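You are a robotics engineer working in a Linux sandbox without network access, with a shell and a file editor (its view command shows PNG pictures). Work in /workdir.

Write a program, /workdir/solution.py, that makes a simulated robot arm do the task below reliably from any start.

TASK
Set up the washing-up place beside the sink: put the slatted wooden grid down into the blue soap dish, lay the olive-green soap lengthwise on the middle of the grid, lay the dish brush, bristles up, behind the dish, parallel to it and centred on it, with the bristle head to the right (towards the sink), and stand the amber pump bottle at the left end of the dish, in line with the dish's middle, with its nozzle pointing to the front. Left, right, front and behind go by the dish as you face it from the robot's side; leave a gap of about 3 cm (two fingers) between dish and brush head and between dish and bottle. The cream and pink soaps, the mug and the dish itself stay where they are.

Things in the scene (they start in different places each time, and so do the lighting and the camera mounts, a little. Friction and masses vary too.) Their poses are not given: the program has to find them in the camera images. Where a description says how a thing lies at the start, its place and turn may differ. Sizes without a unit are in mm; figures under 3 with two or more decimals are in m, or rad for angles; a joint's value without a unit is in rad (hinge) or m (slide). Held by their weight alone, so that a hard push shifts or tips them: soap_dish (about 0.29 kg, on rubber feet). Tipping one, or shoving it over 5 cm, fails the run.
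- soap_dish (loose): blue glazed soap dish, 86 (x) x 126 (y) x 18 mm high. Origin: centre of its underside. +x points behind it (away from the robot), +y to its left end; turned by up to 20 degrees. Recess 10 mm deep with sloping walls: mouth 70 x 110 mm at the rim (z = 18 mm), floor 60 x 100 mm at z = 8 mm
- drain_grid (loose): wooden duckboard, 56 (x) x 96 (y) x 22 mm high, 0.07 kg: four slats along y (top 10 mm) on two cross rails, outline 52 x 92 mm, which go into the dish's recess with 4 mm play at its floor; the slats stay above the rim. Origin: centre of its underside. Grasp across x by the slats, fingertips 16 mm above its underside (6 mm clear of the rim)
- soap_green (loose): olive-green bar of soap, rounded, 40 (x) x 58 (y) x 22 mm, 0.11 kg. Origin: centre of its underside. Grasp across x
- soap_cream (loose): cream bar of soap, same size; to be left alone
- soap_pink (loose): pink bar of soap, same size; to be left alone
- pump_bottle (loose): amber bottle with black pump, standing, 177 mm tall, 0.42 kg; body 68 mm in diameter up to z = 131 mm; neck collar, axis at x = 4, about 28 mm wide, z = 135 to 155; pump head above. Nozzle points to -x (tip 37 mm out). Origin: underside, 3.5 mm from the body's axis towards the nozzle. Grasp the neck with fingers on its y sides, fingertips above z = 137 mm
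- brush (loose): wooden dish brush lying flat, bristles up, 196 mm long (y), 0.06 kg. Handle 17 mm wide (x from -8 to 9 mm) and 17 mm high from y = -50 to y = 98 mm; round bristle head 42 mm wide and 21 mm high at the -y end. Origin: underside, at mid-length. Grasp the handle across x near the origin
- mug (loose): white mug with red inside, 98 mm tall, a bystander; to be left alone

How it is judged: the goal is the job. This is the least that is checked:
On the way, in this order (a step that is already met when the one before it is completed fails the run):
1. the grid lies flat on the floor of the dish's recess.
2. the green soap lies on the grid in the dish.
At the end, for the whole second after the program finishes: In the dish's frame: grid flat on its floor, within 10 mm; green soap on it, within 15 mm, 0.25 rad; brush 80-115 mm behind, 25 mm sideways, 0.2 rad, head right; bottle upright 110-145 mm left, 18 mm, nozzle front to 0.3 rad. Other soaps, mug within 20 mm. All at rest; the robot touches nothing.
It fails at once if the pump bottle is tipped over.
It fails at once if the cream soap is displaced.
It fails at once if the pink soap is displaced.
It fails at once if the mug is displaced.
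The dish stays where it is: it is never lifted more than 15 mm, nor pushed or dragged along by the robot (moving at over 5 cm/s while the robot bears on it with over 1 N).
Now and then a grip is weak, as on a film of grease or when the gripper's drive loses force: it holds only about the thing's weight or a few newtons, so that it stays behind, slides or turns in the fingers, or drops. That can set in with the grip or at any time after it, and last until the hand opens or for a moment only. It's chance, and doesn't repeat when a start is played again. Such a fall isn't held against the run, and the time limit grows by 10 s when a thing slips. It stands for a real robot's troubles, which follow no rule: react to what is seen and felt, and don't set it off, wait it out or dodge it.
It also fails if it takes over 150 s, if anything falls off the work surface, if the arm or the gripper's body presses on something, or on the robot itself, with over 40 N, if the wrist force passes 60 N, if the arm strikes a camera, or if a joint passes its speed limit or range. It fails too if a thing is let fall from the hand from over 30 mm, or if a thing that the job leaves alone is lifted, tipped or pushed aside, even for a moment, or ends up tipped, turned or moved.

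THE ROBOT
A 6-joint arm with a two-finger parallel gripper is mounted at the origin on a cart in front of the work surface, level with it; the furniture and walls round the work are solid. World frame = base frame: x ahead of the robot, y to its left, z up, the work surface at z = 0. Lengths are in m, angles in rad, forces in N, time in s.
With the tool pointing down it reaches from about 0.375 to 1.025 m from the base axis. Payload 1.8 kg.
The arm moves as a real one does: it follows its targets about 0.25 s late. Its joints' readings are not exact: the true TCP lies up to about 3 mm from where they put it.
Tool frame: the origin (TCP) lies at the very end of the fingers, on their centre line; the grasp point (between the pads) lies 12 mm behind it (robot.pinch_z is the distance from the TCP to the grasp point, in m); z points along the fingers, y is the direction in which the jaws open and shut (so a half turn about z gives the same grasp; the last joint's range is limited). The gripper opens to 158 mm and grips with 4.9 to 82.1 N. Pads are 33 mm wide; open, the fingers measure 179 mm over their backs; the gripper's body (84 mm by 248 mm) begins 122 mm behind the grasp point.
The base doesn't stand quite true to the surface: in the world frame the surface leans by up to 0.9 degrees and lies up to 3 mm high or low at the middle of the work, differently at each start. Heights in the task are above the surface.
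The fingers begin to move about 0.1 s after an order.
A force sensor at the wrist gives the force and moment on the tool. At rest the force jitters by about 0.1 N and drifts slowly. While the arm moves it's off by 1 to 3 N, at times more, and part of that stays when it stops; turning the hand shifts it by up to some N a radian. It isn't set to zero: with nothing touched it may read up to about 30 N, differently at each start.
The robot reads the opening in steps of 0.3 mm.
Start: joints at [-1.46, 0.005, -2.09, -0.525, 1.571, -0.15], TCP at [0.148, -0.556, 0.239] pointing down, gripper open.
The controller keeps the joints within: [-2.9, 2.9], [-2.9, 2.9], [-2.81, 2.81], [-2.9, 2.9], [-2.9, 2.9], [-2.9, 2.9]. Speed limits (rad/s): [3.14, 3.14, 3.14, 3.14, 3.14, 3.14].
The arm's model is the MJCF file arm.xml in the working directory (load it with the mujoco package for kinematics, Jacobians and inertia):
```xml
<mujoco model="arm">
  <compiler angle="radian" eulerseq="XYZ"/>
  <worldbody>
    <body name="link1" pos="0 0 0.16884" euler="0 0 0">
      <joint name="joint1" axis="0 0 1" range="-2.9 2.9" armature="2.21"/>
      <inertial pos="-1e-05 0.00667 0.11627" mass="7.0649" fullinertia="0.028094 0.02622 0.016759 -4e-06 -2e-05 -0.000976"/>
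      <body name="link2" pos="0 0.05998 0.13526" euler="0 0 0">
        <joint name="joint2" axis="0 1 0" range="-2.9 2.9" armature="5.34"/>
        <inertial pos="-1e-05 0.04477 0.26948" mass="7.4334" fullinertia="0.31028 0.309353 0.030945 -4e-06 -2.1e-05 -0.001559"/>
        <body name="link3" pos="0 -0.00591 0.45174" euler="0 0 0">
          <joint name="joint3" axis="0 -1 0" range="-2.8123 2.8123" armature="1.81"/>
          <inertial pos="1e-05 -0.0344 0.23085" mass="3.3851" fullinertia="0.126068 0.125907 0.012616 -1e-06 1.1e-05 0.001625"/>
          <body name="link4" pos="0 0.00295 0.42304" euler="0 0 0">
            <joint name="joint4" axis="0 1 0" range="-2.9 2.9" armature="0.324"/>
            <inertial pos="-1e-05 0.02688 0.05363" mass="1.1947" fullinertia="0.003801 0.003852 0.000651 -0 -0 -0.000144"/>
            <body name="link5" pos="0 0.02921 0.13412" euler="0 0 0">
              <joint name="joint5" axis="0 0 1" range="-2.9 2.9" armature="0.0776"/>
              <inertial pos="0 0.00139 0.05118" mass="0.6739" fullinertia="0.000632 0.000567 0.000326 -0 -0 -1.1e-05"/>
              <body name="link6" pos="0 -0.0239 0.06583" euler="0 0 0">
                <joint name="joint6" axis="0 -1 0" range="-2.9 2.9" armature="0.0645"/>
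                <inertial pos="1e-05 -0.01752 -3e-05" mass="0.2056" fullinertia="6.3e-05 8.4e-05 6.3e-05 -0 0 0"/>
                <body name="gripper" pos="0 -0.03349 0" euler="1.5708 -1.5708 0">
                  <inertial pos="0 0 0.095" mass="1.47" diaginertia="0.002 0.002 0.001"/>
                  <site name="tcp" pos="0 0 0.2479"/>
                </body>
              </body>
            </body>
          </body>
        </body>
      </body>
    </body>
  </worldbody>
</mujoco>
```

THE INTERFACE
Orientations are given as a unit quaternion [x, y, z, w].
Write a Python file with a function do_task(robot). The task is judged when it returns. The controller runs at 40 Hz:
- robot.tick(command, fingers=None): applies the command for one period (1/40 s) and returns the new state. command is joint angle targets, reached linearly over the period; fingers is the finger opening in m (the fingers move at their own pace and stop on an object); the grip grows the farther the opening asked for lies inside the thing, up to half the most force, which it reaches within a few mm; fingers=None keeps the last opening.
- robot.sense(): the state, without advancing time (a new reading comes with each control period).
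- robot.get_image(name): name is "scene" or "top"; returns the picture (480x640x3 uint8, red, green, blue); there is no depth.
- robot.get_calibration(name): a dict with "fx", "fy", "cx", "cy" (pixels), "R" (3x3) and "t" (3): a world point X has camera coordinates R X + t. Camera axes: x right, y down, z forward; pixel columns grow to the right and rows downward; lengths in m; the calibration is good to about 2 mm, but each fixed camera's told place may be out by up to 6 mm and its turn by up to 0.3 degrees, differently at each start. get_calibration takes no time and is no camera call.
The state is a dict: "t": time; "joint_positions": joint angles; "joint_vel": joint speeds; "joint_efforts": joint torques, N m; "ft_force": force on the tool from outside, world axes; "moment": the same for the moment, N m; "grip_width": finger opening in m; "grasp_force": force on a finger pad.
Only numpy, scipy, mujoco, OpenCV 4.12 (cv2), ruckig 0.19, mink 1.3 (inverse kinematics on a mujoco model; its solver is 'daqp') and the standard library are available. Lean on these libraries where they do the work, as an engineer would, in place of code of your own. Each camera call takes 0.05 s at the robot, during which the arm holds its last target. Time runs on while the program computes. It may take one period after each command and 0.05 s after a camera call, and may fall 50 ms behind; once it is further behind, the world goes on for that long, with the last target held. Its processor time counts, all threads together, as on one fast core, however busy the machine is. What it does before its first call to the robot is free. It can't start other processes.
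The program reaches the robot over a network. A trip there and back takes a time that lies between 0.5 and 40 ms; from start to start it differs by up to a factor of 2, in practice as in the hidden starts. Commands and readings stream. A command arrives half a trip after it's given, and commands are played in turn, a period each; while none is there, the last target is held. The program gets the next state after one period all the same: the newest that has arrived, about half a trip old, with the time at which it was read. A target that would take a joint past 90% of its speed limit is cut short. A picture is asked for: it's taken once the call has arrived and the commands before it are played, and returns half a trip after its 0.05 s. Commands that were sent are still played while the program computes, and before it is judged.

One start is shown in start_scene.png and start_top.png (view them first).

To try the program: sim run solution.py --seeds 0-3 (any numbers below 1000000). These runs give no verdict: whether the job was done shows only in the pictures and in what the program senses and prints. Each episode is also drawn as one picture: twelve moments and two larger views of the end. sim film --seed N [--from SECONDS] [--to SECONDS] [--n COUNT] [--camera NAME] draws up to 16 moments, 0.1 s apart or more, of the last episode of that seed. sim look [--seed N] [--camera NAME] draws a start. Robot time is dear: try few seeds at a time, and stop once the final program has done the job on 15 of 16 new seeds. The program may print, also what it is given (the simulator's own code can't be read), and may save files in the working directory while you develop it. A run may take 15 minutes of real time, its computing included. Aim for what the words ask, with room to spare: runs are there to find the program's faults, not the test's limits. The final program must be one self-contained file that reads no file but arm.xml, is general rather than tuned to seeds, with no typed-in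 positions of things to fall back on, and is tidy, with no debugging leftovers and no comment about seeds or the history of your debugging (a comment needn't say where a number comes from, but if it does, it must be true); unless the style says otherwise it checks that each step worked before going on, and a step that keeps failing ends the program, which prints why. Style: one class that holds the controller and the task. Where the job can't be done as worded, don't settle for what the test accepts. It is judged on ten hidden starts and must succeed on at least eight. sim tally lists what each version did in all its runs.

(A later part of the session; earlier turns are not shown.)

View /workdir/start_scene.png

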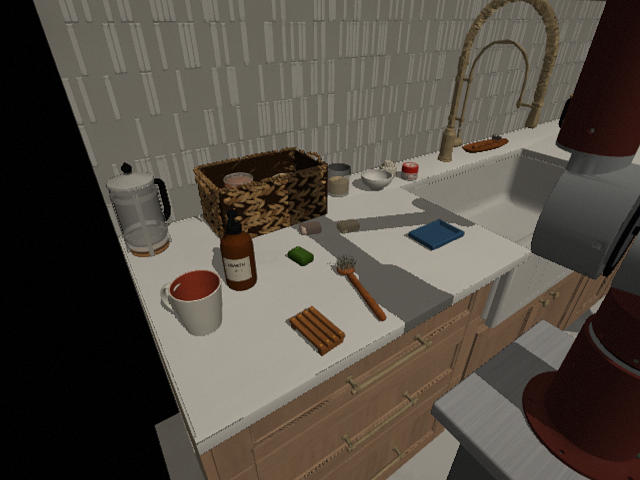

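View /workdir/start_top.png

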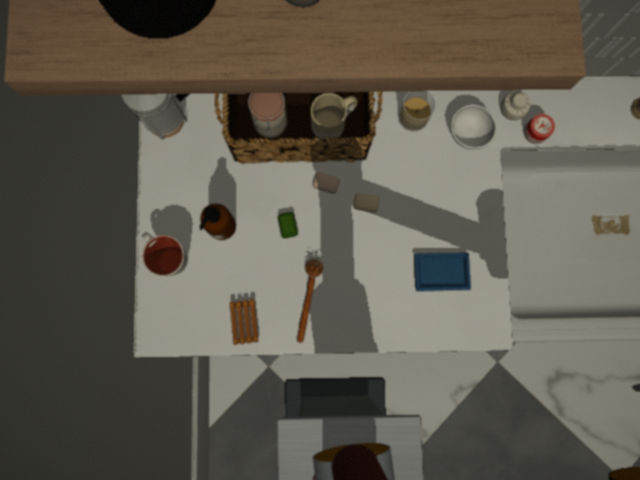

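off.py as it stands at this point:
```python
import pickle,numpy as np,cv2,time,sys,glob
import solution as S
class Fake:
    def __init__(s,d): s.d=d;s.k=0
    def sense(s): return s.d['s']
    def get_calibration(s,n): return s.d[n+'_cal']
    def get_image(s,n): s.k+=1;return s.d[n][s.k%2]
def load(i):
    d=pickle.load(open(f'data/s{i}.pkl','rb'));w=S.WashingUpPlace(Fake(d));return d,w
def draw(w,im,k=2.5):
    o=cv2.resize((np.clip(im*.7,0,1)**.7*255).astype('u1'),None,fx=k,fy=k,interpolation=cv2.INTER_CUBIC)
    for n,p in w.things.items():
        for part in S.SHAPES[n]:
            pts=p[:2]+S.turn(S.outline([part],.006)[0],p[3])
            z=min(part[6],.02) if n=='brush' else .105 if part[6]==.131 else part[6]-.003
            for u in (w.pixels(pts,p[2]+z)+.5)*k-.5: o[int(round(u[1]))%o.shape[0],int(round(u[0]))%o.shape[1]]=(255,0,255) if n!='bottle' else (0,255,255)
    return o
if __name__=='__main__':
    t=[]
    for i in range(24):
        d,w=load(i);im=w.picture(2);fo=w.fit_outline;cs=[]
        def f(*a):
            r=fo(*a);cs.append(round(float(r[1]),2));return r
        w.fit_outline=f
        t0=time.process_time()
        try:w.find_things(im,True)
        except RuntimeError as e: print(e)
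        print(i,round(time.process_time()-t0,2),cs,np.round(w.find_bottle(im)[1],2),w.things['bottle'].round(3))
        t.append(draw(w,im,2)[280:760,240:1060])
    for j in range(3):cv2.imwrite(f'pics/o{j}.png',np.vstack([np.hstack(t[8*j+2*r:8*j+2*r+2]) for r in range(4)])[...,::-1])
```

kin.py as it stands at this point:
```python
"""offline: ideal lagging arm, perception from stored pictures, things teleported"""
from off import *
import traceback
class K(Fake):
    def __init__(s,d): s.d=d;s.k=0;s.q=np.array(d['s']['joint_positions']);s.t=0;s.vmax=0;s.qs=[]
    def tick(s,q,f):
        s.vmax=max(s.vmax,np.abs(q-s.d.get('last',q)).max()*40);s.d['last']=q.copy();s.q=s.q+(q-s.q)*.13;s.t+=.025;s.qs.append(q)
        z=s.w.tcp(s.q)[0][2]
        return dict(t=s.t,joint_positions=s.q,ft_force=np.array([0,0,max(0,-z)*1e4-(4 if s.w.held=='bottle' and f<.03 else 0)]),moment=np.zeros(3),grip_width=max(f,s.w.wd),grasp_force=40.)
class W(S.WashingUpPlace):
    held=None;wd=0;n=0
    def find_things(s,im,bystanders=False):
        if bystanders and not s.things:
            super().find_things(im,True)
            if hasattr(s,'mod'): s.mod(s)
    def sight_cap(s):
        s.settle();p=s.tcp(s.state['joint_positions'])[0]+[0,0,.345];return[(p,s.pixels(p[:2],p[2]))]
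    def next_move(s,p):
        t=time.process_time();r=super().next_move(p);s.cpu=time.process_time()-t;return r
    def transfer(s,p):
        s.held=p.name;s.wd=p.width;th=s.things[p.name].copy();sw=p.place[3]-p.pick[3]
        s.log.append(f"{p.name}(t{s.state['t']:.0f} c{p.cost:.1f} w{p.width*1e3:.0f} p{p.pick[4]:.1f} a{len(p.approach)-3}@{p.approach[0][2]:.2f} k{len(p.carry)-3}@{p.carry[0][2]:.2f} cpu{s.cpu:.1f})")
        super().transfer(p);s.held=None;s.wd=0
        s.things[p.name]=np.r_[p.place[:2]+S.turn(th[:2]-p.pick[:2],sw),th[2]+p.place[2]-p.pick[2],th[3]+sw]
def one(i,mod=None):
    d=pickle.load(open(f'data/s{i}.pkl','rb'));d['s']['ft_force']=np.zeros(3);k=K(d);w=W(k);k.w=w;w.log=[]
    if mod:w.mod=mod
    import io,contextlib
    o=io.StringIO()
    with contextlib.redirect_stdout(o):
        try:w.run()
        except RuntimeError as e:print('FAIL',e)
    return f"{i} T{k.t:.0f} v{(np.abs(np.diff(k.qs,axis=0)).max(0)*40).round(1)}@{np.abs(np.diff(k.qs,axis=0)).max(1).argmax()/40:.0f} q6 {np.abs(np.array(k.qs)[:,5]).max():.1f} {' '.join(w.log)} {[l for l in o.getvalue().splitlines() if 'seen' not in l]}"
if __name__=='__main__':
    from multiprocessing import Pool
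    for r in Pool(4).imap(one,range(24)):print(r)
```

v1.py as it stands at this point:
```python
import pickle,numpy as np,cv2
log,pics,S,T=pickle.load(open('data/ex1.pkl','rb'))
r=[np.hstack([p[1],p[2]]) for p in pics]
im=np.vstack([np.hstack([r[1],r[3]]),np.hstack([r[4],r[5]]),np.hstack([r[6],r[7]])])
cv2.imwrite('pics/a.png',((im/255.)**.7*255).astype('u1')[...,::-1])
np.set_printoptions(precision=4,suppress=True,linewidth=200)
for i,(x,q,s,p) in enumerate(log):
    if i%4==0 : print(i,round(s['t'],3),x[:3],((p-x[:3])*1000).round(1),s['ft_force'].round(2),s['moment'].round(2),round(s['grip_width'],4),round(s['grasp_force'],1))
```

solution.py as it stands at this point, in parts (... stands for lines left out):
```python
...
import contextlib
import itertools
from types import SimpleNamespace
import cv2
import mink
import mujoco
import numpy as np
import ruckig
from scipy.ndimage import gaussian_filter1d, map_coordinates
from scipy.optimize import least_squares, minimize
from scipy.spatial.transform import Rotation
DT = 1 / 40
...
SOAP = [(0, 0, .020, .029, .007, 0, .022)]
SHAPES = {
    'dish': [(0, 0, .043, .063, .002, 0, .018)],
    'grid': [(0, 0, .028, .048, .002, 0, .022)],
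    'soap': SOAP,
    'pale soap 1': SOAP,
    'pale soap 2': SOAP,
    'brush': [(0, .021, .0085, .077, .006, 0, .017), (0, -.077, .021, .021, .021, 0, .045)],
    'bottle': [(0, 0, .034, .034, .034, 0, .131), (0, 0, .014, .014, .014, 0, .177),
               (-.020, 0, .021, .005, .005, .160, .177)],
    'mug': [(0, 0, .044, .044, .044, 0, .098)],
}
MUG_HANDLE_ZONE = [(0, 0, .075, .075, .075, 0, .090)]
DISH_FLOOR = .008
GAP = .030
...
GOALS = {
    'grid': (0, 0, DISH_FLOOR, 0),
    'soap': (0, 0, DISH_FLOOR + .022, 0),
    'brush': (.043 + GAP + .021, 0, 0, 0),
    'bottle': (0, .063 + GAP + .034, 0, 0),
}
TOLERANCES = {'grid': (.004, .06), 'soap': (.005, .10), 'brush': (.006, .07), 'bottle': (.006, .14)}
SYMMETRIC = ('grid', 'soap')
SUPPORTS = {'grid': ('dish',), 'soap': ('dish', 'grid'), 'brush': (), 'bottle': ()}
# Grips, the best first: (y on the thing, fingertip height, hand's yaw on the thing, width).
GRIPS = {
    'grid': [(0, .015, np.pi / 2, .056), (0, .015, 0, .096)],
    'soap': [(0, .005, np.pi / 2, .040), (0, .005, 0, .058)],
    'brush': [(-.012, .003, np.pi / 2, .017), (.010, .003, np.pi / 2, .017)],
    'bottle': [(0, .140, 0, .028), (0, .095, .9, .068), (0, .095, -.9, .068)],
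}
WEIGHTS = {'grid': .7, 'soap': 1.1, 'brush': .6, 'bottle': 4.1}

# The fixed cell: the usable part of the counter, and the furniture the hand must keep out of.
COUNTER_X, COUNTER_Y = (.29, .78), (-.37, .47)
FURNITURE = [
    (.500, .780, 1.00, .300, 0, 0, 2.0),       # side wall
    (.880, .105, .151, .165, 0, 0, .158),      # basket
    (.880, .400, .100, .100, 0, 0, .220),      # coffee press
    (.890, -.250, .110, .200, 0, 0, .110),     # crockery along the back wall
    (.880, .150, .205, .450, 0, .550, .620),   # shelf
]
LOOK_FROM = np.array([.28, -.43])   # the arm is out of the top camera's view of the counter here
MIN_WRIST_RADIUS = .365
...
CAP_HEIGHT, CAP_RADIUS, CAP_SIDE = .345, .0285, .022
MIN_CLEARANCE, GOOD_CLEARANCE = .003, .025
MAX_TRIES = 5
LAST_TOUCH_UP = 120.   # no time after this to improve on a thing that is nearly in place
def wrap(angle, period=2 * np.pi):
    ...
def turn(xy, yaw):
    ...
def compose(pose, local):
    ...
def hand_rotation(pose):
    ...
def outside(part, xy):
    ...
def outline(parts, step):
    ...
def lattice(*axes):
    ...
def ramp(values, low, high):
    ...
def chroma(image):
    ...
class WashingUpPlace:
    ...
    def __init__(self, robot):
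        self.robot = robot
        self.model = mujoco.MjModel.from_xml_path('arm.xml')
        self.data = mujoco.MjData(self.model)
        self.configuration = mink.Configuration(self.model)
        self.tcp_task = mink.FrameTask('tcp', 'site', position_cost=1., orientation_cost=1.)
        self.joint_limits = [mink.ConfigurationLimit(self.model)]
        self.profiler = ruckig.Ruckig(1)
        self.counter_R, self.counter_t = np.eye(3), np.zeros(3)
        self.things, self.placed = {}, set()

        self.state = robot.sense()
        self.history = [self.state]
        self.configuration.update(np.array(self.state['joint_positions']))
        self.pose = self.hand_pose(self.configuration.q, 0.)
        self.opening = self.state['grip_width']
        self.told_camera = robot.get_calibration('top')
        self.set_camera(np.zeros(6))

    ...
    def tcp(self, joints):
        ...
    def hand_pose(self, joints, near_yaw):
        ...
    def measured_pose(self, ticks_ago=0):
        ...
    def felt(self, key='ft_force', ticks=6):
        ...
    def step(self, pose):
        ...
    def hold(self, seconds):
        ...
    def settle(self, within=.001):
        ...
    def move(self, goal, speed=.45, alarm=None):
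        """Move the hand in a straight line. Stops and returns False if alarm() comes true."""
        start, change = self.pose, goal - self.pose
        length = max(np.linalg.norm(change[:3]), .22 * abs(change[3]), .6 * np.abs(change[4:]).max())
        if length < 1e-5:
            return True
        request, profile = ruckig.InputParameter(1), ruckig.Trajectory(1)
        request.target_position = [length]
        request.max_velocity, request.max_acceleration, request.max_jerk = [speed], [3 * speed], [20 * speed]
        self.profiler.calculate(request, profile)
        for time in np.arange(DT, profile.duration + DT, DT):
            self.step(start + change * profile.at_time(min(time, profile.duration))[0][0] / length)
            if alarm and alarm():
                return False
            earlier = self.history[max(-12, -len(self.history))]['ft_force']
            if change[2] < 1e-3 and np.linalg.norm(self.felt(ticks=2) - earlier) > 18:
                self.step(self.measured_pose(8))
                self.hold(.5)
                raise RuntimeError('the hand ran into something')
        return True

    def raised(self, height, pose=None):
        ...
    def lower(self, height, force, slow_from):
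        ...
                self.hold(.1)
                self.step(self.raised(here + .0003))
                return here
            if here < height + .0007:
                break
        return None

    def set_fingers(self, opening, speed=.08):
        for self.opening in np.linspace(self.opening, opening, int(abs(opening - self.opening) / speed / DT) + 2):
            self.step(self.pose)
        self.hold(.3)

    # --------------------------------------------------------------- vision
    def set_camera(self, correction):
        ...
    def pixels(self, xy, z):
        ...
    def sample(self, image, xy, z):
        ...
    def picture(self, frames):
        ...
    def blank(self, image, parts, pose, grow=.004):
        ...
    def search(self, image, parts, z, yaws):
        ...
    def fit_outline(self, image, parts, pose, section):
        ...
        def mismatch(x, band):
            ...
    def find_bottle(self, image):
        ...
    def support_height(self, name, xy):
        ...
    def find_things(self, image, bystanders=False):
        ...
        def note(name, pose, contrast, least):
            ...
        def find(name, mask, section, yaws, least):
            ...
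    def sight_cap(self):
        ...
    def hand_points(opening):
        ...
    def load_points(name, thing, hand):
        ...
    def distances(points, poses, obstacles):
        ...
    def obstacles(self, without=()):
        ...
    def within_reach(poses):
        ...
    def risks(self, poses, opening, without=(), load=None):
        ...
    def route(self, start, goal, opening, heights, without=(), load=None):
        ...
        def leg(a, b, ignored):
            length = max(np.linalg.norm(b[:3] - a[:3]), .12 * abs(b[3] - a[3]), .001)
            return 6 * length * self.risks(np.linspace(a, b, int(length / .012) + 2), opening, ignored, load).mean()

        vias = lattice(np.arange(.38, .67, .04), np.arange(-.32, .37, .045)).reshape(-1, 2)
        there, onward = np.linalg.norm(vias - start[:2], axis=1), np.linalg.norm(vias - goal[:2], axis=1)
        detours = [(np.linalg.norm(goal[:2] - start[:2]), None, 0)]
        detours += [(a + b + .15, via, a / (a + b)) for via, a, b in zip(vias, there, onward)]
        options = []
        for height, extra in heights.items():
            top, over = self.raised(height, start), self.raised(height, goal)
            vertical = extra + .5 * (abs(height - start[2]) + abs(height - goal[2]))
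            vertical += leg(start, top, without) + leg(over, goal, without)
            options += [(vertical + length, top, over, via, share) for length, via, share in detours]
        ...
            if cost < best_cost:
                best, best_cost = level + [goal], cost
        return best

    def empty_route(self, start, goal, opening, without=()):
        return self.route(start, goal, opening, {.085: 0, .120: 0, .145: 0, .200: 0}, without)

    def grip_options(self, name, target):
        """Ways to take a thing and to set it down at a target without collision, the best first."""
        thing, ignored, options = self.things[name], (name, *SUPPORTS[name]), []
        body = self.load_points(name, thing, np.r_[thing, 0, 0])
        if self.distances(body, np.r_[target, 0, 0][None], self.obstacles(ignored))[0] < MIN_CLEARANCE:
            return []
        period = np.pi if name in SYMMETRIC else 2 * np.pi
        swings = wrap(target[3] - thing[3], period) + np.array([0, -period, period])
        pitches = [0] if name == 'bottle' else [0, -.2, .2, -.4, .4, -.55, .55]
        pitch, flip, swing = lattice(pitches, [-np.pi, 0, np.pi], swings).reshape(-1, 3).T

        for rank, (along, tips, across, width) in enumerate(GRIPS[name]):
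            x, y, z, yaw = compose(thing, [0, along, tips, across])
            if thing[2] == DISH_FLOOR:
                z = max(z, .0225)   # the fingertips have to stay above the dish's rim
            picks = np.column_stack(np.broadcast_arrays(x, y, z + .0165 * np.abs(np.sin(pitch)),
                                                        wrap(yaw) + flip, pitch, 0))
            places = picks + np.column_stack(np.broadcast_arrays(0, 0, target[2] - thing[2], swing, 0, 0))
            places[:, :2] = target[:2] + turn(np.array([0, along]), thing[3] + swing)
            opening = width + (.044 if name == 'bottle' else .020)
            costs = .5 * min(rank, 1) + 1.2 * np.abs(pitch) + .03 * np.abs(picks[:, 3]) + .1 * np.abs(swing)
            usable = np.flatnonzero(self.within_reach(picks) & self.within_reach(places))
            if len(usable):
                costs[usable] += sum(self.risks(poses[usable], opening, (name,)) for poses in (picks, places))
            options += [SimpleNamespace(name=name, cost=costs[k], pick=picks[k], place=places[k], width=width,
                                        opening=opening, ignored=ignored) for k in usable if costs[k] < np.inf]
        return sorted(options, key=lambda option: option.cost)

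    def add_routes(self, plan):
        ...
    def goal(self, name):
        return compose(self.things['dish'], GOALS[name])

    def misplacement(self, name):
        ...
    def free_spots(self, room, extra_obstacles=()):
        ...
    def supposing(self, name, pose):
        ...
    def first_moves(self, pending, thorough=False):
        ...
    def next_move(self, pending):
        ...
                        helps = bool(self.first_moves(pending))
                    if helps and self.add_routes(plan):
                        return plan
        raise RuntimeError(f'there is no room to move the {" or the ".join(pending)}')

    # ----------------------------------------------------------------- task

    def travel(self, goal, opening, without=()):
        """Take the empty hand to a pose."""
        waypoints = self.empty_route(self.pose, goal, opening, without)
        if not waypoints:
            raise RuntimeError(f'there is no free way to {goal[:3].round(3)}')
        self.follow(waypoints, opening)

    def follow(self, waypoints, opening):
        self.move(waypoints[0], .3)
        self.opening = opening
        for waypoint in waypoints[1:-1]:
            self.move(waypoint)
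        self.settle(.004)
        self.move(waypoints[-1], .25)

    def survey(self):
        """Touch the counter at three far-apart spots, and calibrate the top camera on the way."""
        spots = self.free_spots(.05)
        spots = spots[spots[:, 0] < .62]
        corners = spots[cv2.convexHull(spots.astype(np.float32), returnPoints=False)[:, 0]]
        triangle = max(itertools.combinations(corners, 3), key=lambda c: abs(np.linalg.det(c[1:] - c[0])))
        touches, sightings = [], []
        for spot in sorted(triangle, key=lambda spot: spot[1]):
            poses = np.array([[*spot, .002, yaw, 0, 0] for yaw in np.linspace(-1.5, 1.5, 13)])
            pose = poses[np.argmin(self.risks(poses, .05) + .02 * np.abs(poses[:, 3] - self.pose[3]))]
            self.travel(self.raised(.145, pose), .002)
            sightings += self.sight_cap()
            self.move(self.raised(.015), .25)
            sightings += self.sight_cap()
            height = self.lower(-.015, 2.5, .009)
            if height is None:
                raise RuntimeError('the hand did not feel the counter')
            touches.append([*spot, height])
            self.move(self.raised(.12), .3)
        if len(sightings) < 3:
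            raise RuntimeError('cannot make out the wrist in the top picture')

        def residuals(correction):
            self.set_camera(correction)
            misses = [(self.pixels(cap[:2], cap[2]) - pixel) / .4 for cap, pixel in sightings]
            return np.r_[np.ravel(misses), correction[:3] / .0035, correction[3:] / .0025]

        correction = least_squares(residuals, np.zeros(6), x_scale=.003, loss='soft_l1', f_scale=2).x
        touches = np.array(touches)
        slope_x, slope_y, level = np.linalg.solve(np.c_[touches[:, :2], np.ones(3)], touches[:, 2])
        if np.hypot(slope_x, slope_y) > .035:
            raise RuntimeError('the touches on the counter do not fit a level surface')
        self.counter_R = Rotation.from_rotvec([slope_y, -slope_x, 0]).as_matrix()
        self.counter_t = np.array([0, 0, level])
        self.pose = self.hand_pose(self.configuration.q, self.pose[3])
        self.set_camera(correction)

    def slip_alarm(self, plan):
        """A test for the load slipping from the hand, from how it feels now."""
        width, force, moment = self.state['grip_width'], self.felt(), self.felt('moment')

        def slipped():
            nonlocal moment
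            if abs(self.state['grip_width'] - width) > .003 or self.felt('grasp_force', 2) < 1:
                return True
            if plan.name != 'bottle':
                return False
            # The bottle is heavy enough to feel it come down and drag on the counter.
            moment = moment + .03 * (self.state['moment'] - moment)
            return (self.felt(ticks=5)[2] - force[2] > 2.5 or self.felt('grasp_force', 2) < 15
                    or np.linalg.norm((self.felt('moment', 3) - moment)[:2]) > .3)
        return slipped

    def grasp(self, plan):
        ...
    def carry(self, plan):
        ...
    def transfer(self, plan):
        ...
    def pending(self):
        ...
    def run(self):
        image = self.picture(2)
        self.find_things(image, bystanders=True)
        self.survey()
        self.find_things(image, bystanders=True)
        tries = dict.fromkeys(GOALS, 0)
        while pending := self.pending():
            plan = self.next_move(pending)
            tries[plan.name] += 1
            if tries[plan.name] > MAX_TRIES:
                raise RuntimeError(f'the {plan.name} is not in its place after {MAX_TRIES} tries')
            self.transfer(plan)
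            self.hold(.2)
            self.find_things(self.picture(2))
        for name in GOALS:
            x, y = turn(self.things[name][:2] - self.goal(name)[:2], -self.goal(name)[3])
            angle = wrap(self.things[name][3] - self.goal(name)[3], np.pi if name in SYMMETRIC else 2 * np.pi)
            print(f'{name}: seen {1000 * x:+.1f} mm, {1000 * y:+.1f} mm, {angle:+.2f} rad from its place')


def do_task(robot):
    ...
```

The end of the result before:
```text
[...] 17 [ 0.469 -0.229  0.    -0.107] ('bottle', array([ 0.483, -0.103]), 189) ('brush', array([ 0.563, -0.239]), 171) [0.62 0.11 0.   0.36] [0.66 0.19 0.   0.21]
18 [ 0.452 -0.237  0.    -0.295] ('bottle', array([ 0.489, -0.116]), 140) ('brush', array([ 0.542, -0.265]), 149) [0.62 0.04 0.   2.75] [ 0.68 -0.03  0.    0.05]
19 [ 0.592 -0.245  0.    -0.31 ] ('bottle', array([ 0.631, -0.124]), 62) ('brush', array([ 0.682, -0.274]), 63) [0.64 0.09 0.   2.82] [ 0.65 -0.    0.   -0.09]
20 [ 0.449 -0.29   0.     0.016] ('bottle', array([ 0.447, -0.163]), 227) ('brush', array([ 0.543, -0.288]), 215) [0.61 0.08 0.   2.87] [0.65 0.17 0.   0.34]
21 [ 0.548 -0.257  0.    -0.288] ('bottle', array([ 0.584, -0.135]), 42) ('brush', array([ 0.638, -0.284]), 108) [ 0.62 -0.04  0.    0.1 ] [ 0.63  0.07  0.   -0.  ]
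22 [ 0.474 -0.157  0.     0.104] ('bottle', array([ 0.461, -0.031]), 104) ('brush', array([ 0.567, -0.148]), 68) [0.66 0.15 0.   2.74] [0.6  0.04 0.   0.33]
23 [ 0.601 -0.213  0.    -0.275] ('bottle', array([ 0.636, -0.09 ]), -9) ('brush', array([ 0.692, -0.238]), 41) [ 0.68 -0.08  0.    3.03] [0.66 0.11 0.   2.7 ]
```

```bash
cd /workdir; python - <<'E'
s=open('solution.py').read()
s=s.replace("length = max(np.linalg.norm(change[:3]), .22 * abs(change[3]), .6 * np.abs(change[4:]).max())",
"""way = np.linalg.norm(change[:3])
        length = max(way, .6 * way + .23 * abs(change[3]), .6 * np.abs(change[4:]).max())""")
s=s.replace("costs[usable] += sum(self.risks(poses[usable], opening, (name,)) for poses in (picks, places))",
"costs[usable] += self.risks(picks[usable], opening, (name,)) + self.risks(places[usable], opening, ignored)")
s=s.replace('''        upright = np.r_[thing, 0, 0]
''','').replace('''        body = self.load_points(name, thing, np.r_[thing, 0, 0])
        if self.distances(body, np.r_[target, 0, 0][None], self.obstacles(ignored))[0] < MIN_CLEARANCE:
''','''        if self.room_around(name, target[None], ignored)[0] < MIN_CLEARANCE:
''')
s=s.replace('''    def grip_options(''','''    def room_around(self, name, poses, without):
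        """How far a thing would be from the others at each of these poses."""
        body = self.load_points(name, np.zeros(4), np.zeros(6))
        return self.distances(body, np.pad(poses, [(0, 0), (0, 2)]), self.obstacles(without))

    def grip_options(''')
s=s.replace('''        return compose(self.things['dish'], GOALS[name])
''','''        return compose(self.things['dish'], self.places[name])

    def choose_places(self):
        """If a thing that has to stay lies in the brush's or the bottle's place, take the nearest free one."""
        steps = np.arange(-.014, .0141, .002)
        shifts = lattice(steps, steps, [0], [0]).reshape(-1, 4)
        for name, across in (('brush', 1), ('bottle', 0)):
            poses = np.array([compose(self.things['dish'], shift + GOALS[name]) for shift in shifts])
            room = self.room_around(name, poses, ('dish', *GOALS))
            cost = np.hypot(shifts[:, across], shifts[:, 1 - across] / 2) + 3 * (.006 - room).clip(0)
            best = cost.argmin()
            if room[best] < MIN_CLEARANCE:
                raise RuntimeError(f'the place for the {name} is taken by something that has to stay')
            self.places[name] = shifts[best] + GOALS[name]
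            if np.abs(shifts[best]).max() > .001:
                print(f'the {name} cannot go exactly where asked, as something that has to stay is in the way: '
                      f'it goes {1000 * shifts[best, 0]:+.0f} mm behind and {1000 * shifts[best, 1]:+.0f} mm left of there')
''')
s=s.replace("self.things, self.placed = {}, set()","self.things, self.places, self.placed = {}, dict(GOALS), set()")
s=s.replace("        tries = dict.fromkeys(GOALS, 0)\n","        self.choose_places()\n        tries = dict.fromkeys(GOALS, 0)\n")
open('solution.py','w').write(s)
k=open('kin.py').read()
k=k.replace("and f<.03 else","and f<s.w.wd else")
open('kin.py','w').write(k)
E
cat > hook.py <<'E'

# ---- development logging
import pickle, time as _time
class Dev(WashingUpPlace):
    def __init__(s, robot):
        s.ev=[];s.pics=[];s.cmd=[];s.sights=[]
        super().__init__(robot)
    def note(s,*a):
        s.ev.append((len(s.history),a));print(f"{s.state['t']:.1f}",*a)
    def step(s,p):
        super().step(p);s.cmd.append(np.r_[p,s.opening])
    def picture(s,n):
        im=super().picture(n);s.pics.append((len(s.history),im.astype('f2')));return im
    def sight_cap(s):
        r=super().sight_cap();s.sights+=r;return r
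    def set_camera(s,c):
        s.corr=c;super().set_camera(c)
    def survey(s):
        super().survey()
        R,t=s.counter_R,s.counter_t
        res=[]
        for c,px in s.sights:
            p=R.T@(c-t);res.append(s.pixels(p[:2],p[2])-px)
        s.note('cam',(s.corr*1000).round(1),'res',np.ravel(res).round(1),'tilt',(R[:2,2]*1000).round(1))
    def lower(s,h,f,sl):
        r=super().lower(h,f,sl);s.note('lower',None if r is None else round((r-h-.003)*1000,1),'F',(s.felt(ticks=1)-s.felt(ticks=30)).round(0));return r
    def transfer(s,p):
        s.note(p.name,'cost',round(p.cost,2),'w',p.width,'pick',p.pick[:5].round(3),'a',len(p.approach)-3,round(p.approach[0][2],3),'c',len(p.carry)-3,round(p.carry[0][2],3));super().transfer(p)
    def carry(s,p):
        s.note(' grip',round(s.state['grip_width']*1000,1),round(s.state['grasp_force']),'F',(s.felt()[2]-s.empty_force).round(1));return super().carry(p)
    def pending(s):
        s.note('  off',{n:(*(turn(s.things[n][:2]-s.goal(n)[:2],-s.goal(n)[3])*1000).round(1).tolist(),round(float(wrap(s.things[n][3]-s.goal(n)[3],np.pi)),3)) for n in GOALS if s.misplacement(n)<6},'dish',(s.things['dish']*1000).round(1)[[0,1,3]])
        s.ev.append((len(s.history),('things',{k:v.copy() for k,v in s.things.items()})))
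        return super().pending()
def do_task(robot):
    w=Dev(robot)
    try: w.run()
    except RuntimeError as e: print('stopped:',e)
    finally:
        n=f'/workdir/logs/{_time.time_ns()}.pkl';print(n)
        pickle.dump(dict(h=w.history,ev=w.ev,pics=w.pics,cmd=w.cmd,sights=w.sights,cal=w.told_camera,R=w.counter_R,t=w.counter_t,corr=w.corr),open(n,'wb'))
E
mkdir -p logs; export OMP_NUM_THREADS=1; python kin.py | cut -c1-60,150- | tail -24 | grep -E "^(8|13|18|23) |FAIL"; cat solution.py hook.py > dev.py; time sim run dev.py --seeds 1-2
```

```text
8 T87 v[1.2 0.8 0.9 0.9 0.  1.8]@52 q6 2.3 grid(t20 c0.1 w56.6 w17 p0.0 a0@0.12 k0@0.05 cpu0.1) bottle(t68 c0.8 w68 p0.0 a0@0.14 k1@0.11 cpu0.1) []
13 T87 v[1.  0.8 0.9 0.9 0.1 1.8]@20 q6 1.8 grid(t20 c0.6 w9c0.2 w17 p0.0 a0@0.09 k0@0.05 cpu0.2) bottle(t70 c0.0 w28 p0.0 a1@0.14 k1@0.15 cpu0.6) ['the bottle cannot go exactly where asked, as something that has to stay is in the way: it goes +0 mm behind and -2 mm left of there']
18 T89 v[1.2 0.9 0.6 1.  0.  1.4]@15 q6 1.8 grid(t20 c0.1 w50.2 w17 p0.0 a0@0.09 k0@0.05 cpu0.0) bottle(t69 c1.2 w68 p0.0 a0@0.12 k0@0.11 cpu0.0) []
23 T88 v[1.1 0.8 0.8 0.9 0.7 1.9]@38 q6 2.0 grid(t19 c0.1 w5c0.2 w17 p0.0 a0@0.09 k1@0.05 cpu0.5) bottle(t70 c0.0 w28 p0.0 a1@0.14 k1@0.15 cpu0.7) ['the bottle cannot go exactly where asked, as something that has to stay is in the way: it goes -10 mm behind and -14 mm left of there']
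seed 1: ran (94.97 s, 2.12 s of it while the program computed)
  peaks (forces smoothed over 0.04 s; joint_speed as a share of its limit): {'wrist_N': 22.75, 'joint_speed': 0.58}
  printed:
    6.8 lower 10.5 F [-6.  5. 15.]
    14.6 lower 13.0 F [-7. -2. 15.]
    21.1 lower 9.9 F [-1. -0.  3.]
    22.0 cam [ 4.7 -2.5 -2.   4.1 -0.2  2.5] res [ 0.1 -0.2  0.1  0.3 -0.2 -0.5 -0.1 -0.2  0.   0.2  0.2  0.3] tilt [13.6  0.9]
    22.0   off {} dish [ 460.  -156.7  311.5]
    22.0 grid cost 0.07 w 0.056 pick [ 0.576  0.174  0.015 -1.535  0.   ] a 0 0.12 c 1 0.065
    28.7  grip 55.7 41 F 0.4
    35.5 lower 0.4 F [-0.  0.  4.]
    39.6   off {'grid': (0.4, 0.7, 0.0)} dish [ 460.1 -156.7  312.2]
    39.6 soap cost 0.14 w 0.04 pick [0.542 0.048 0.005 0.755 0.   ] a 0 0.085 c 1 0.055
    46.4  grip 39.9 41 F 0.3
    52.4 lower 0.5 F [-0.  0.  4.]
    56.7   off {'grid': (0.5, 0.7, -0.001), 'soap': (0.5, 0.2, 0.009)} dish [ 460.  -156.7  312.2]
    56.7 brush cost 0.15 w 0.017 pick [ 0.431 -0.026  0.003  0.016  0.   ] a 0 0.085 c 0 0.053
    62.8  grip 16.8 41 F 0.6
    69.2 lower 0.0 F [-1.  1.  6.]
    73.6   off {'grid': (0.4, 0.7, 0.001), 'soap': (0.5, 0.2, 0.012), 'brush': (0.9, 0.8, 0.006)} dish [ 460.1 -156.6  311.1]
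    73.6 bottle cost 0.11 w 0.028 pick [ 0.361  0.307  0.14  -0.602  0.   ] a 1 0.2 c 0 0.154
    81.1  grip 28.5 41 F -0.5
    88.6 lower 0.3 F [-1.  1.  7.]
    93.3   off {'grid': (0.4, 0.7, -0.0), 'soap': (0.5, 0.2, 0.01), 'brush': (0.9, 0.8, 0.005), 'bottle': (-0.3, 0.9, 0.029)} dish [ 460.1 -156.7  311.8]
    grid: seen +0.4 mm, +0.7 mm, -0.00 rad from its place
    soap: seen +0.5 mm, +0.2 mm, +0.01 rad from its place
    brush: seen +0.9 mm, +0.8 mm, +0.01 rad from its place
    bottle: seen -0.3 mm, +0.9 mm, +0.03 rad from its place
    /workdir/logs/1799217777930815317.pkl
seed 2: ran (96.42 s, 2.12 s of it while the program computed)
  peaks (forces smoothed over 0.04 s; joint_speed as a share of its limit): {'wrist_N': 19.5, 'joint_speed': 0.59}
  printed:
    7.5 lower 6.2 F [-5.  5. 13.]
    15.2 lower 11.6 F [-6. -1.  8.]
    21.5 lower 12.4 F [-5. -3. 12.]
    22.4 cam [-1.2 -0.9 -5.   1.  -2.5 -0.5] res [ 0.2 -0.3 -0.  -0.1  0.3  1.1  0.1  0.6 -0.4 -0.3 -0.2 -0.6] tilt [ -1.9 -10.4]
    22.4   off {} dish [ 514.4 -257.1 -286.7]
    22.4 grid cost 0.11 w 0.056 pick [ 0.439  0.141  0.015 -1.078  0.   ] a 0 0.085 c 1 0.065
    28.4  grip 55.7 41 F 0.6
    35.4 lower 0.4 F [0. 0. 3.]
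    39.4   off {'grid': (1.1, 0.2, -0.002)} dish [ 514.3 -257.1 -286.6]
    39.4 soap cost 0.21 w 0.04 pick [ 0.611 -0.034  0.005  0.181  0.   ] a 0 0.085 c 0 0.055
    46.2  grip 39.9 41 F 0.2
    52.0 lower 0.5 F [-0.  0.  5.]
    56.0   off {'grid': (1.1, 0.2, -0.002), 'soap': (1.5, -0.6, -0.003)} dish [ 514.4 -257.  -286.3]
    56.0 brush cost 0.19 w 0.017 pick [ 0.464  0.029  0.003 -0.175  0.   ] a 0 0.085 c 0 0.053
    62.2  grip 16.8 41 F 0.6
    69.5 lower -0.0 F [-0.  0.  2.]
    73.7   off {'grid': (1.2, 0.2, -0.001), 'soap': (1.6, -0.5, 0.009), 'brush': (0.5, 0.2, 0.007)} dish [ 514.3 -257.  -287.7]
    73.7 bottle cost 0.13 w 0.028 pick [0.624 0.246 0.14  0.759 0.   ] a 0 0.2 c 1 0.154
    81.4  grip 28.5 41 F 0.4
    90.1 lower 0.2 F [-1.  0.  6.]
    94.7   off {'grid': (1.1, 0.2, -0.0), 'soap': (1.5, -0.6, -0.001), 'brush': (0.5, 0.1, 0.007), 'bottle': (1.2, 0.5, -0.0)} dish [ 514.3 -257.  -287.8]
    grid: seen +1.1 mm, +0.2 mm, -0.00 rad from its place
    soap: seen +1.5 mm, -0.6 mm, -0.00 rad from its place
    brush: seen +0.5 mm, +0.1 mm, +0.01 rad from its place
    bottle: seen +1.2 mm, +0.5 mm, -0.00 rad from its place
    /workdir/logs/1799217778539634851.pkl
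seed 1 drawn, picture: /workdir/pics/film_27_1.png
seed 2 drawn, picture: /workdir/pics/film_27_2.png
2 run

real	1m41.241s
user	0m0.028s
sys	0m0.012s
```

View /workdir/pics/film_27_2.png

```bash
cd /workdir; cat > plot.py <<'E'
import pickle,numpy as np,cv2,sys,solution as S
from off import Fake
L=pickle.load(open(sys.argv[1],'rb'));h=L['h'][1:];cmd=np.array(L['cmd'])
t0,t1=map(float,sys.argv[2:4]);t=np.array([s['t'] for s in h])
w=S.WashingUpPlace(Fake({'s':h[0],'top_cal':L['cal']}));w.counter_R=L['R'];w.counter_t=L['t']
P=np.array([w.hand_pose(s['joint_positions'],c[3]) for s,c in zip(h,cmd)])
F=np.array([s['ft_force'] for s in h]);M=np.array([s['moment'] for s in h])
m=(t>=t0)&(t<=t1)
rows=[('xy',np.c_[P[:,:2],P[:,3]/5]),('z mm',np.c_[P[:,2],cmd[:,2]]*1e3),('F',F-np.median(F[m],0)),('M',M-np.median(M[m],0)),('width,force',np.array([[s['grip_width']*1e3,s['grasp_force']] for s in h]))]
im=np.full((260*len(rows),1800,3),255,'u1')
for k,(n,a) in enumerate(rows):
    a=a[m];lo,hi=a.min(),a.max()
    for v in np.linspace(lo,hi,7):
        y=int(260*k+250-(v-lo)/(hi-lo)*230);cv2.line(im,(60,y),(1800,y),(225,)*3);cv2.putText(im,f'{v:.2f}',(0,y),0,.45,(0,0,0))
    for j in range(a.shape[1]):
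        cv2.polylines(im,[np.c_[60+(t[m]-t0)/(t1-t0)*1730,260*k+250-(a[:,j]-lo)/(hi-lo)*230].astype('i4')],False,[(0,0,255),(0,160,0),(255,0,0)][j])
    cv2.putText(im,n,(80,260*k+20),0,.6,(0,0,0))
for x in np.arange(np.ceil(t0),t1,max(1,int((t1-t0)/25))): cv2.putText(im,f'{x:.0f}',(int(60+(x-t0)/(t1-t0)*1730),im.shape[0]-3),0,.45,(0,0,0))
cv2.imwrite('pics/a.png',im)
E
python plot.py logs/1799217778539634851.pkl 56 96
```

View /workdir/pics/a.png

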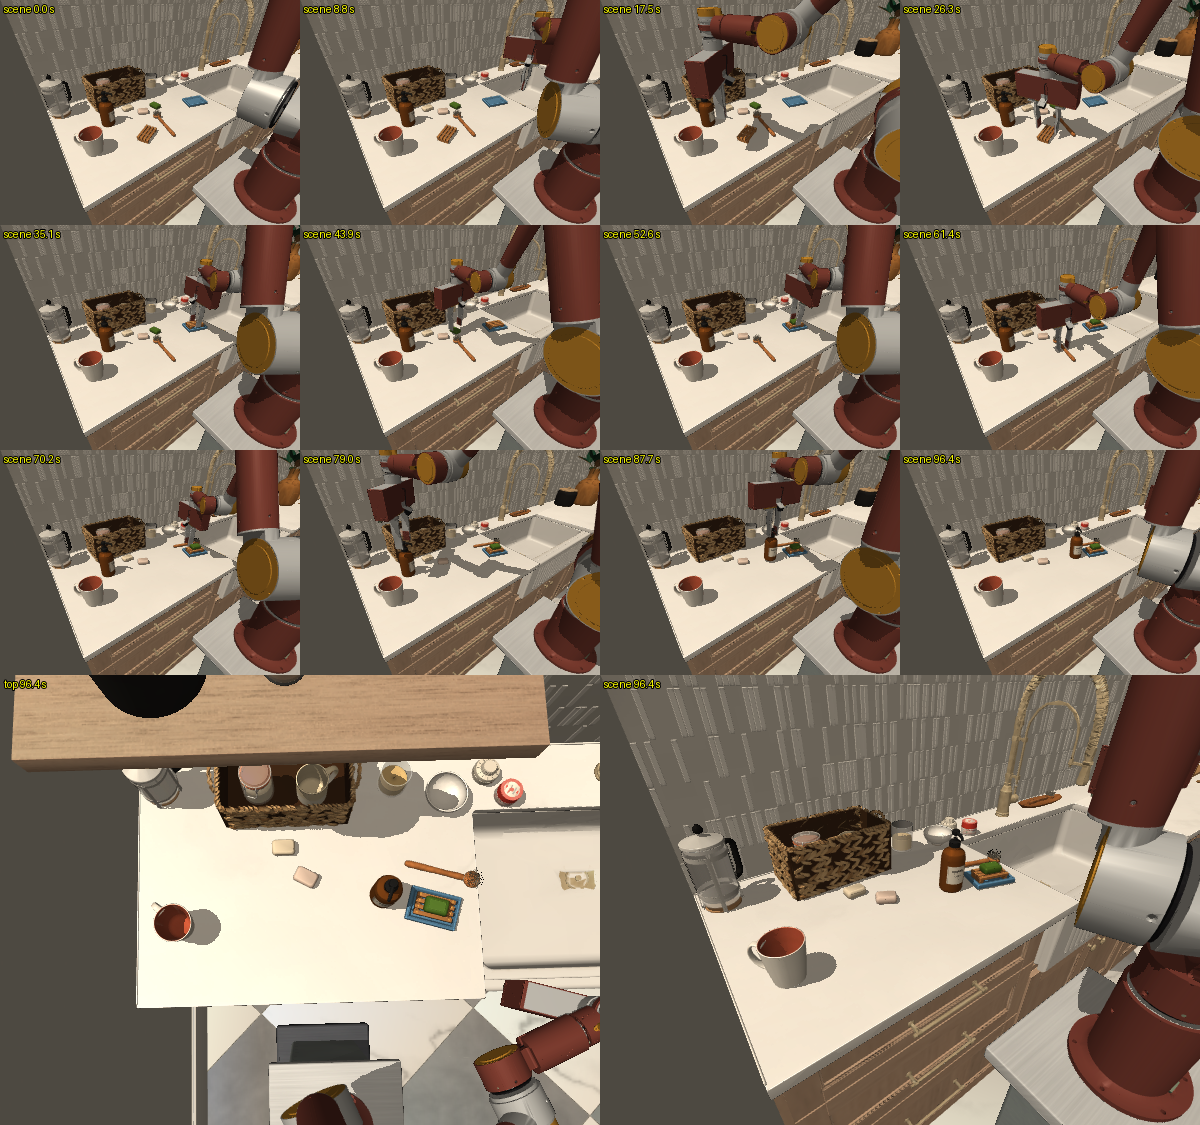

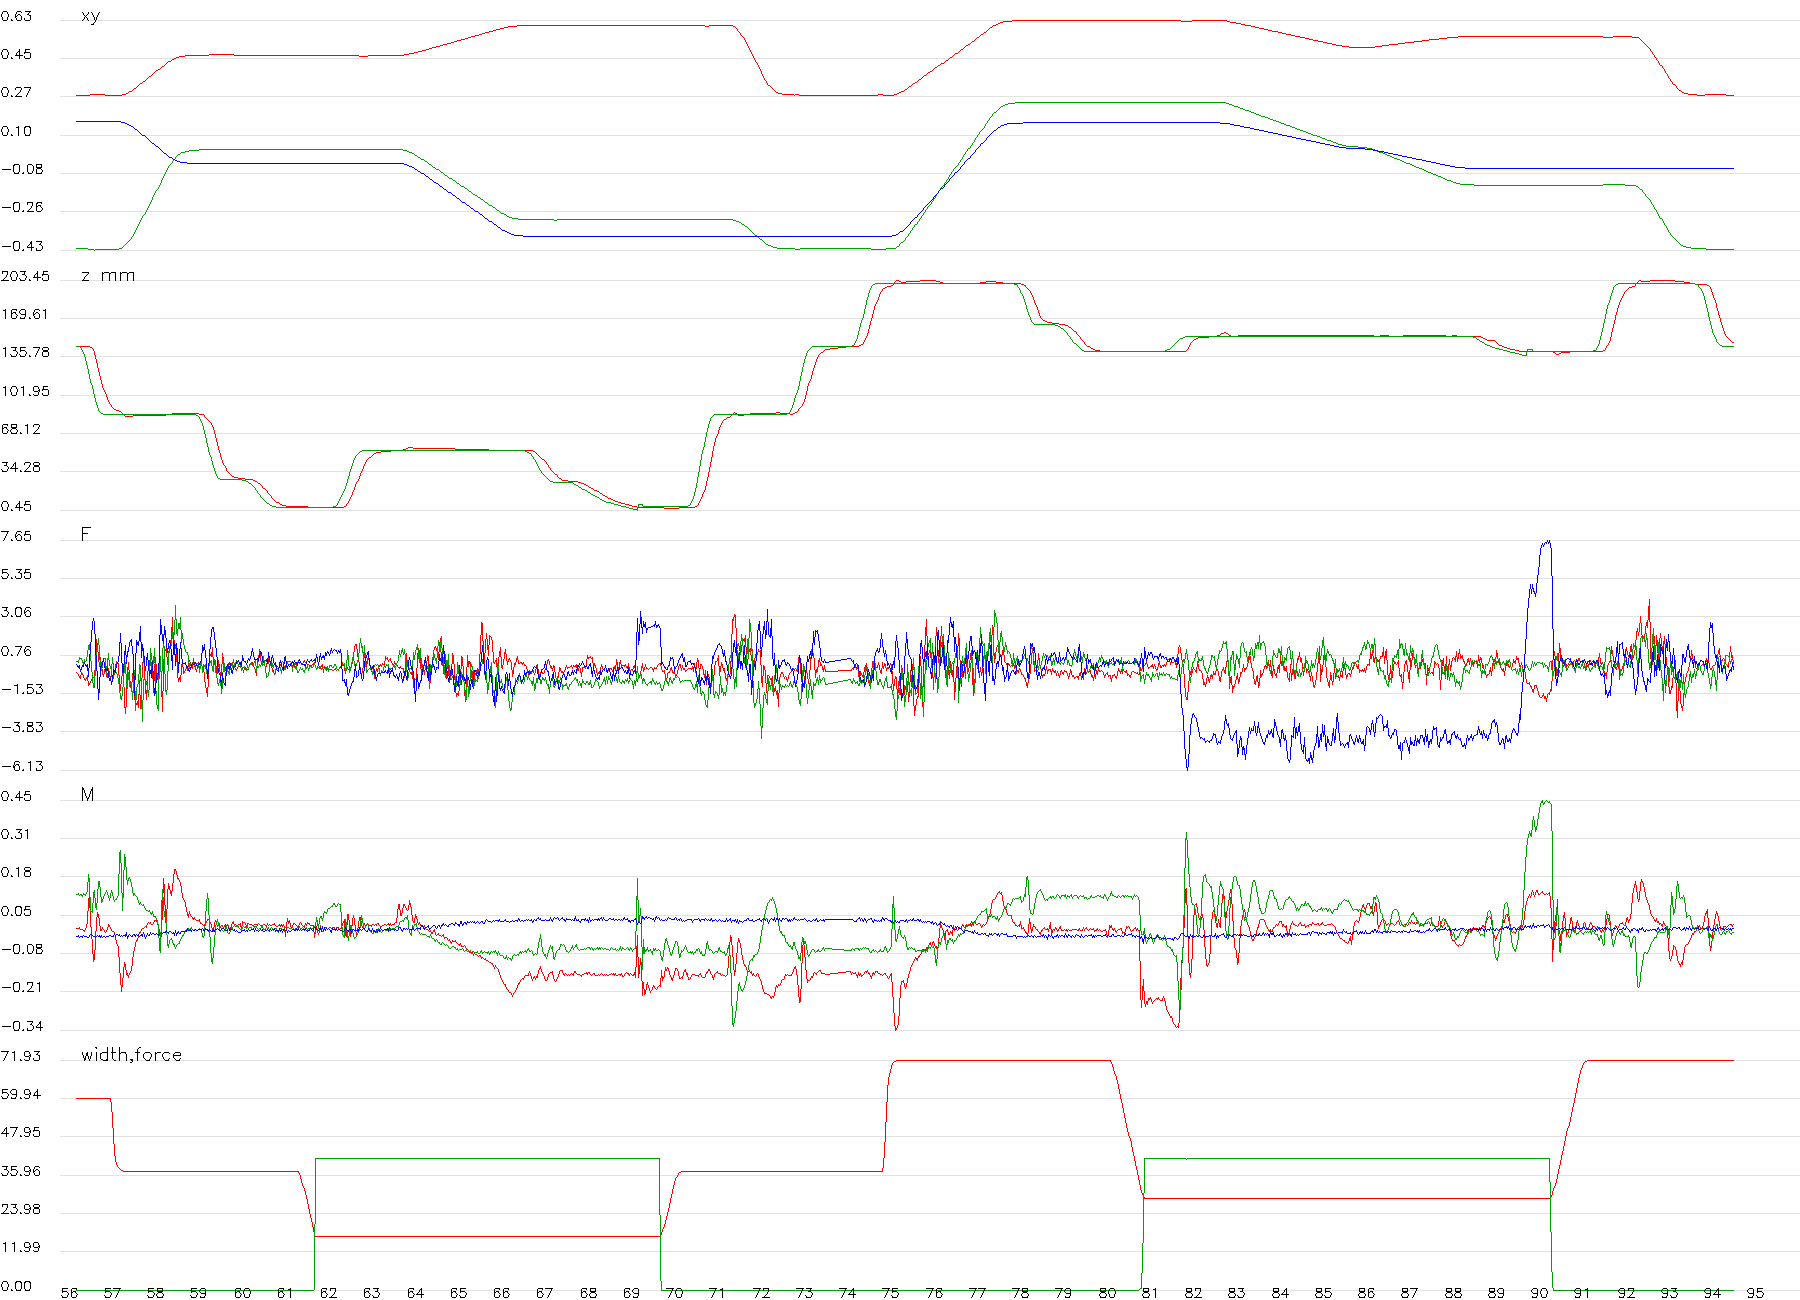

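```bash
cd /workdir; python - <<'E'
s=open('solution.py').read()
s=s.replace("COUNTER_X, COUNTER_Y = (.29, .78), (-.37, .47)","COUNTER_X, COUNTER_Y = (.29, .78), (-.42, .47)")
s=s.replace('''            vertical += leg(start, top, without) + leg(over, goal, without)
''','''            leaving = leg(start, top, without)
            if load is None and height >= start[2]:
                leaving = min(leaving, 1.)   # straight up is the way out of any tight spot
            vertical += leaving + leg(over, goal, without)
''')
s=s.replace('''            self.move(self.raised(.015), .25)''','''            self.move(self.raised(.018), .25)''').replace("self.lower(-.015, 2.5, .009)","self.lower(-.018, 2.5, .011)")
a=s.index("    def travel(");b=s.index("    def follow(")
s=s[:a]+'''    def travel(self, spot, yaw, opening, without=()):
        """Take the empty, upright hand to above a spot, at whichever height the way is free."""
        waypoints = self.empty_route(self.pose, np.r_[spot, .12, yaw, 0, 0], opening, without)
        if not waypoints:
            raise RuntimeError(f'there is no free way to {np.round(spot, 3)}')
        self.follow(waypoints[:-1], opening)

'''+s[b:]
a=s.index("    def follow(");b=s.index("    def survey(")
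s=s[:a]+'''    def follow(self, waypoints, opening):
        self.move(waypoints[0], .3)
        self.opening = opening
        for waypoint in waypoints[1:]:
            self.move(waypoint)

'''+s[b:]
s=s.replace('''            self.travel(self.raised(.145, pose), .002)
''','''            self.travel(spot, pose[3], .002)
            self.move(self.raised(max(self.pose[2], .145)), .3)
''').replace("            self.move(self.raised(.12), .3)\n","            self.move(self.raised(.085), .3)\n")
a=s.index("    def slip_alarm(");b=s.index("    def pending(")
s=s[:a]+'''    def is_lost(self, plan):
        """Whether the fingers have closed on nothing."""
        return self.state['grip_width'] < plan.width - SQUEEZE + .002

    def slip_alarm(self, plan):
        """A test for the load having left the hand or met something, going by how it feels now."""
        width, force, moment = self.state['grip_width'], self.felt(), self.felt('moment')

        def slipped():
            nonlocal moment
            if self.is_lost(plan) or np.linalg.norm(self.felt(ticks=3) - force) > 8:
                return True
            if plan.name != 'bottle':
                return False
            # The bottle is heavy enough to be felt sliding down and dragging on the counter.
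            moment = moment + .03 * (self.state['moment'] - moment)
            return (abs(self.state['grip_width'] - width) > .003 or self.felt('grasp_force', 2) < FIRM_GRIP
                    or self.felt(ticks=5)[2] - force[2] > 2.5
                    or np.linalg.norm((self.felt('moment', 3) - moment)[:2]) > .3)
        return slipped

    def descend(self, height, speed):
        """Move down briskly; stop and return False on coming down on something."""
        free = self.felt()[2]
        if self.move(self.raised(height), speed, lambda: self.state['ft_force'][2] - free > 5):
            return True
        self.step(self.raised(self.measured_pose()[2] + .003))
        self.hold(.3)
        return False

    def grasp(self, plan):
        """Go to a thing and close on it. Returns what went wrong, or None."""
        self.follow(plan.approach[:-1], plan.opening)
        self.settle(.004)
        self.move(self.raised(min(self.pose[2], plan.pick[2] + .028)), .25)
        self.settle(.002)
        if not self.descend(plan.pick[2], .05) and self.pose[2] > plan.pick[2] + .014:
            return 'the fingers came down on something'
        self.settle()
        self.hold(.15)
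        self.empty_force = self.felt()[2]
        self.set_fingers(plan.width - SQUEEZE)
        if abs(self.state['grip_width'] - plan.width) > .006:
            return f'the fingers closed to {1000 * self.state["grip_width"]:.0f} mm'
        if self.felt('grasp_force', 3) < FIRM_GRIP:
            return 'the grip is weak'
        return None

    def set_down(self, plan, height):
        """Lower the load until it is felt to rest; `height` is the hand's when it should."""
        self.settle(.003)
        if self.pose[2] > height + .022:
            self.descend(height + .022, .06)
            self.settle()
        self.lower(height - .003, WEIGHTS[plan.name] + 2, height + .005)

    def carry(self, plan):
        """Lift the gripped thing, carry it and set it down. Returns what went wrong, or None."""
        bottle = plan.name == 'bottle'
        on_counter = plan.pick[2] - self.things[plan.name][2]
        top, *level, place = plan.carry
        self.move(top, .05 if bottle else .15)
        self.settle(.002)
        self.hold(.15)
        if self.is_lost(plan):
            return 'it stayed behind'
        if bottle and self.empty_force - self.felt()[2] < .55 * WEIGHTS['bottle']:
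            self.set_down(plan, on_counter)
            return 'its weight is not in the hand'

        slipped = self.slip_alarm(plan)
        for waypoint in level:
            if not self.move(waypoint, .10 if bottle else .25, slipped):
                before = self.measured_pose(4)
                self.step(np.r_[before[:2], self.pose[2], before[3], self.pose[4:]])
                self.hold(.3)
                if not self.is_lost(plan):
                    self.set_down(plan, on_counter)
                return 'it slipped on the way'
        self.set_down(plan, place[2])
        return None

    def transfer(self, plan):
        """Move a thing as planned, then take the arm out of the camera's view."""
        trouble = self.grasp(plan) or self.carry(plan)
        if trouble:
            print(f'{plan.name}: {trouble}')
        self.hold(.1)
        self.set_fingers(plan.opening)
        # Until the next look, the thing is taken to be under the hand.
        self.things[plan.name] = np.r_[self.pose[:2], 0, self.things[plan.name][3] + self.pose[3] - plan.pick[3]]
        self.travel(LOOK_FROM, np.clip(self.pose[3], -2.4, .8), plan.opening, plan.ignored)

'''+s[b:]
s=s.replace("def set_fingers(self, opening, speed=.08):","def set_fingers(self, opening, speed=.06):")
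s=s.replace("WEIGHTS = {","SQUEEZE = .010    # how far inside a thing the fingers are ordered\nFIRM_GRIP = 15.   # N on a pad\nWEIGHTS = {")
s=s.replace("            self.hold(.2)\n            self.find_things","            self.hold(.4)\n            self.find_things")
open('solution.py','w').write(s)
E
export OMP_NUM_THREADS=1; python kin.py | cut -c1-50 | tr '\n' ';'; python kin.py | grep -c FAIL
for s in 8 10 14 18 21 23; do sim look --seed $s --camera top >/dev/null; done; python - <<'E'
import glob,cv2,pickle,numpy as np
D=[pickle.load(open(f'data/s{i}.pkl','rb'))['top'][0].astype(float) for i in range(24)]
for f in sorted(glob.glob('pics/look_*')):
    im=cv2.imread(f)[...,::-1];print(f,np.argmin([np.abs(im-d).mean() for d in D]))
E
```

```text
0 T84 v[1.2 0.9 1.1 1.1 0.  1.9]@54 q6 2.4 grid(t2;1 T85 v[0.9 0.7 0.6 0.9 0.  1.9]@21 q6 2.0 grid(t2;2 T83 v[1.  0.8 0.7 1.  0.  1.9]@50 q6 2.0 grid(t2;3 T84 v[1.5 0.9 1.  1.  0.7 1.4]@51 q6 1.4 grid(t2;0
pics/look_1.png 16
pics/look_2.png 2
pics/look_3.png 9
pics/look_4.png 10
pics/look_5.png 14
pics/look_6.png 18
pics/look_7.png 21
pics/look_8.png 23
multiprocessing.pool.RemoteTraceback: 
"""
Traceback (most recent call last):
  File "/workdir/kin.py", line 33, in one
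    return f"{i} T{k.t:.0f} v{(np.abs(np.diff(k.qs,axis=0)).max(0)*40).round(1)}@{np.abs(np.diff(k.qs,axis=0)).max(1).argmax()/40:.0f} q6 {np.abs(np.array(k.qs)[:,5]).max():.1f} {' '.join(w.log)} {[l for l in o.getvalue().splitlines() if 'seen' not in l]}"
                               ~~~~~~~~~~~~~~~~~~~~~~~~~~~~~~~~^^^
ValueError: zero-size array to reduction operation maximum which has no identity
"""

The above exception was the direct cause of the following exception:

Traceback (most recent call last):
  File "/workdir/kin.py", line 36, in <module>
    for r in Pool(4).imap(one,range(24)):print(r)
             ~~~~~~~~~~~~^^^^^^^^^^^^^^^
ValueError: zero-size array to reduction operation maximum which has no identity
multiprocessing.pool.RemoteTraceback: 
"""
Traceback (most recent call last):
  File "/workdir/kin.py", line 33, in one
    return f"{i} T{k.t:.0f} v{(np.abs(np.diff(k.qs,axis=0)).max(0)*40).round(1)}@{np.abs(np.diff(k.qs,axis=0)).max(1).argmax()/40:.0f} q6 {np.abs(np.array(k.qs)[:,5]).max():.1f} {' '.join(w.log)} {[l for l in o.getvalue().splitlines() if 'seen' not in l]}"
                               ~~~~~~~~~~~~~~~~~~~~~~~~~~~~~~~~^^^
ValueError: zero-size array to reduction operation maximum which has no identity
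"""

The above exception was the direct cause of the following exception:

Traceback (most recent call last):
  File "/workdir/kin.py", line 36, in <module>
    for r in Pool(4).imap(one,range(24)):print(r)
             ~~~~~~~~~~~~^^^^^^^^^^^^^^^
ValueError: zero-size array to reduction operation maximum which has no identity
```

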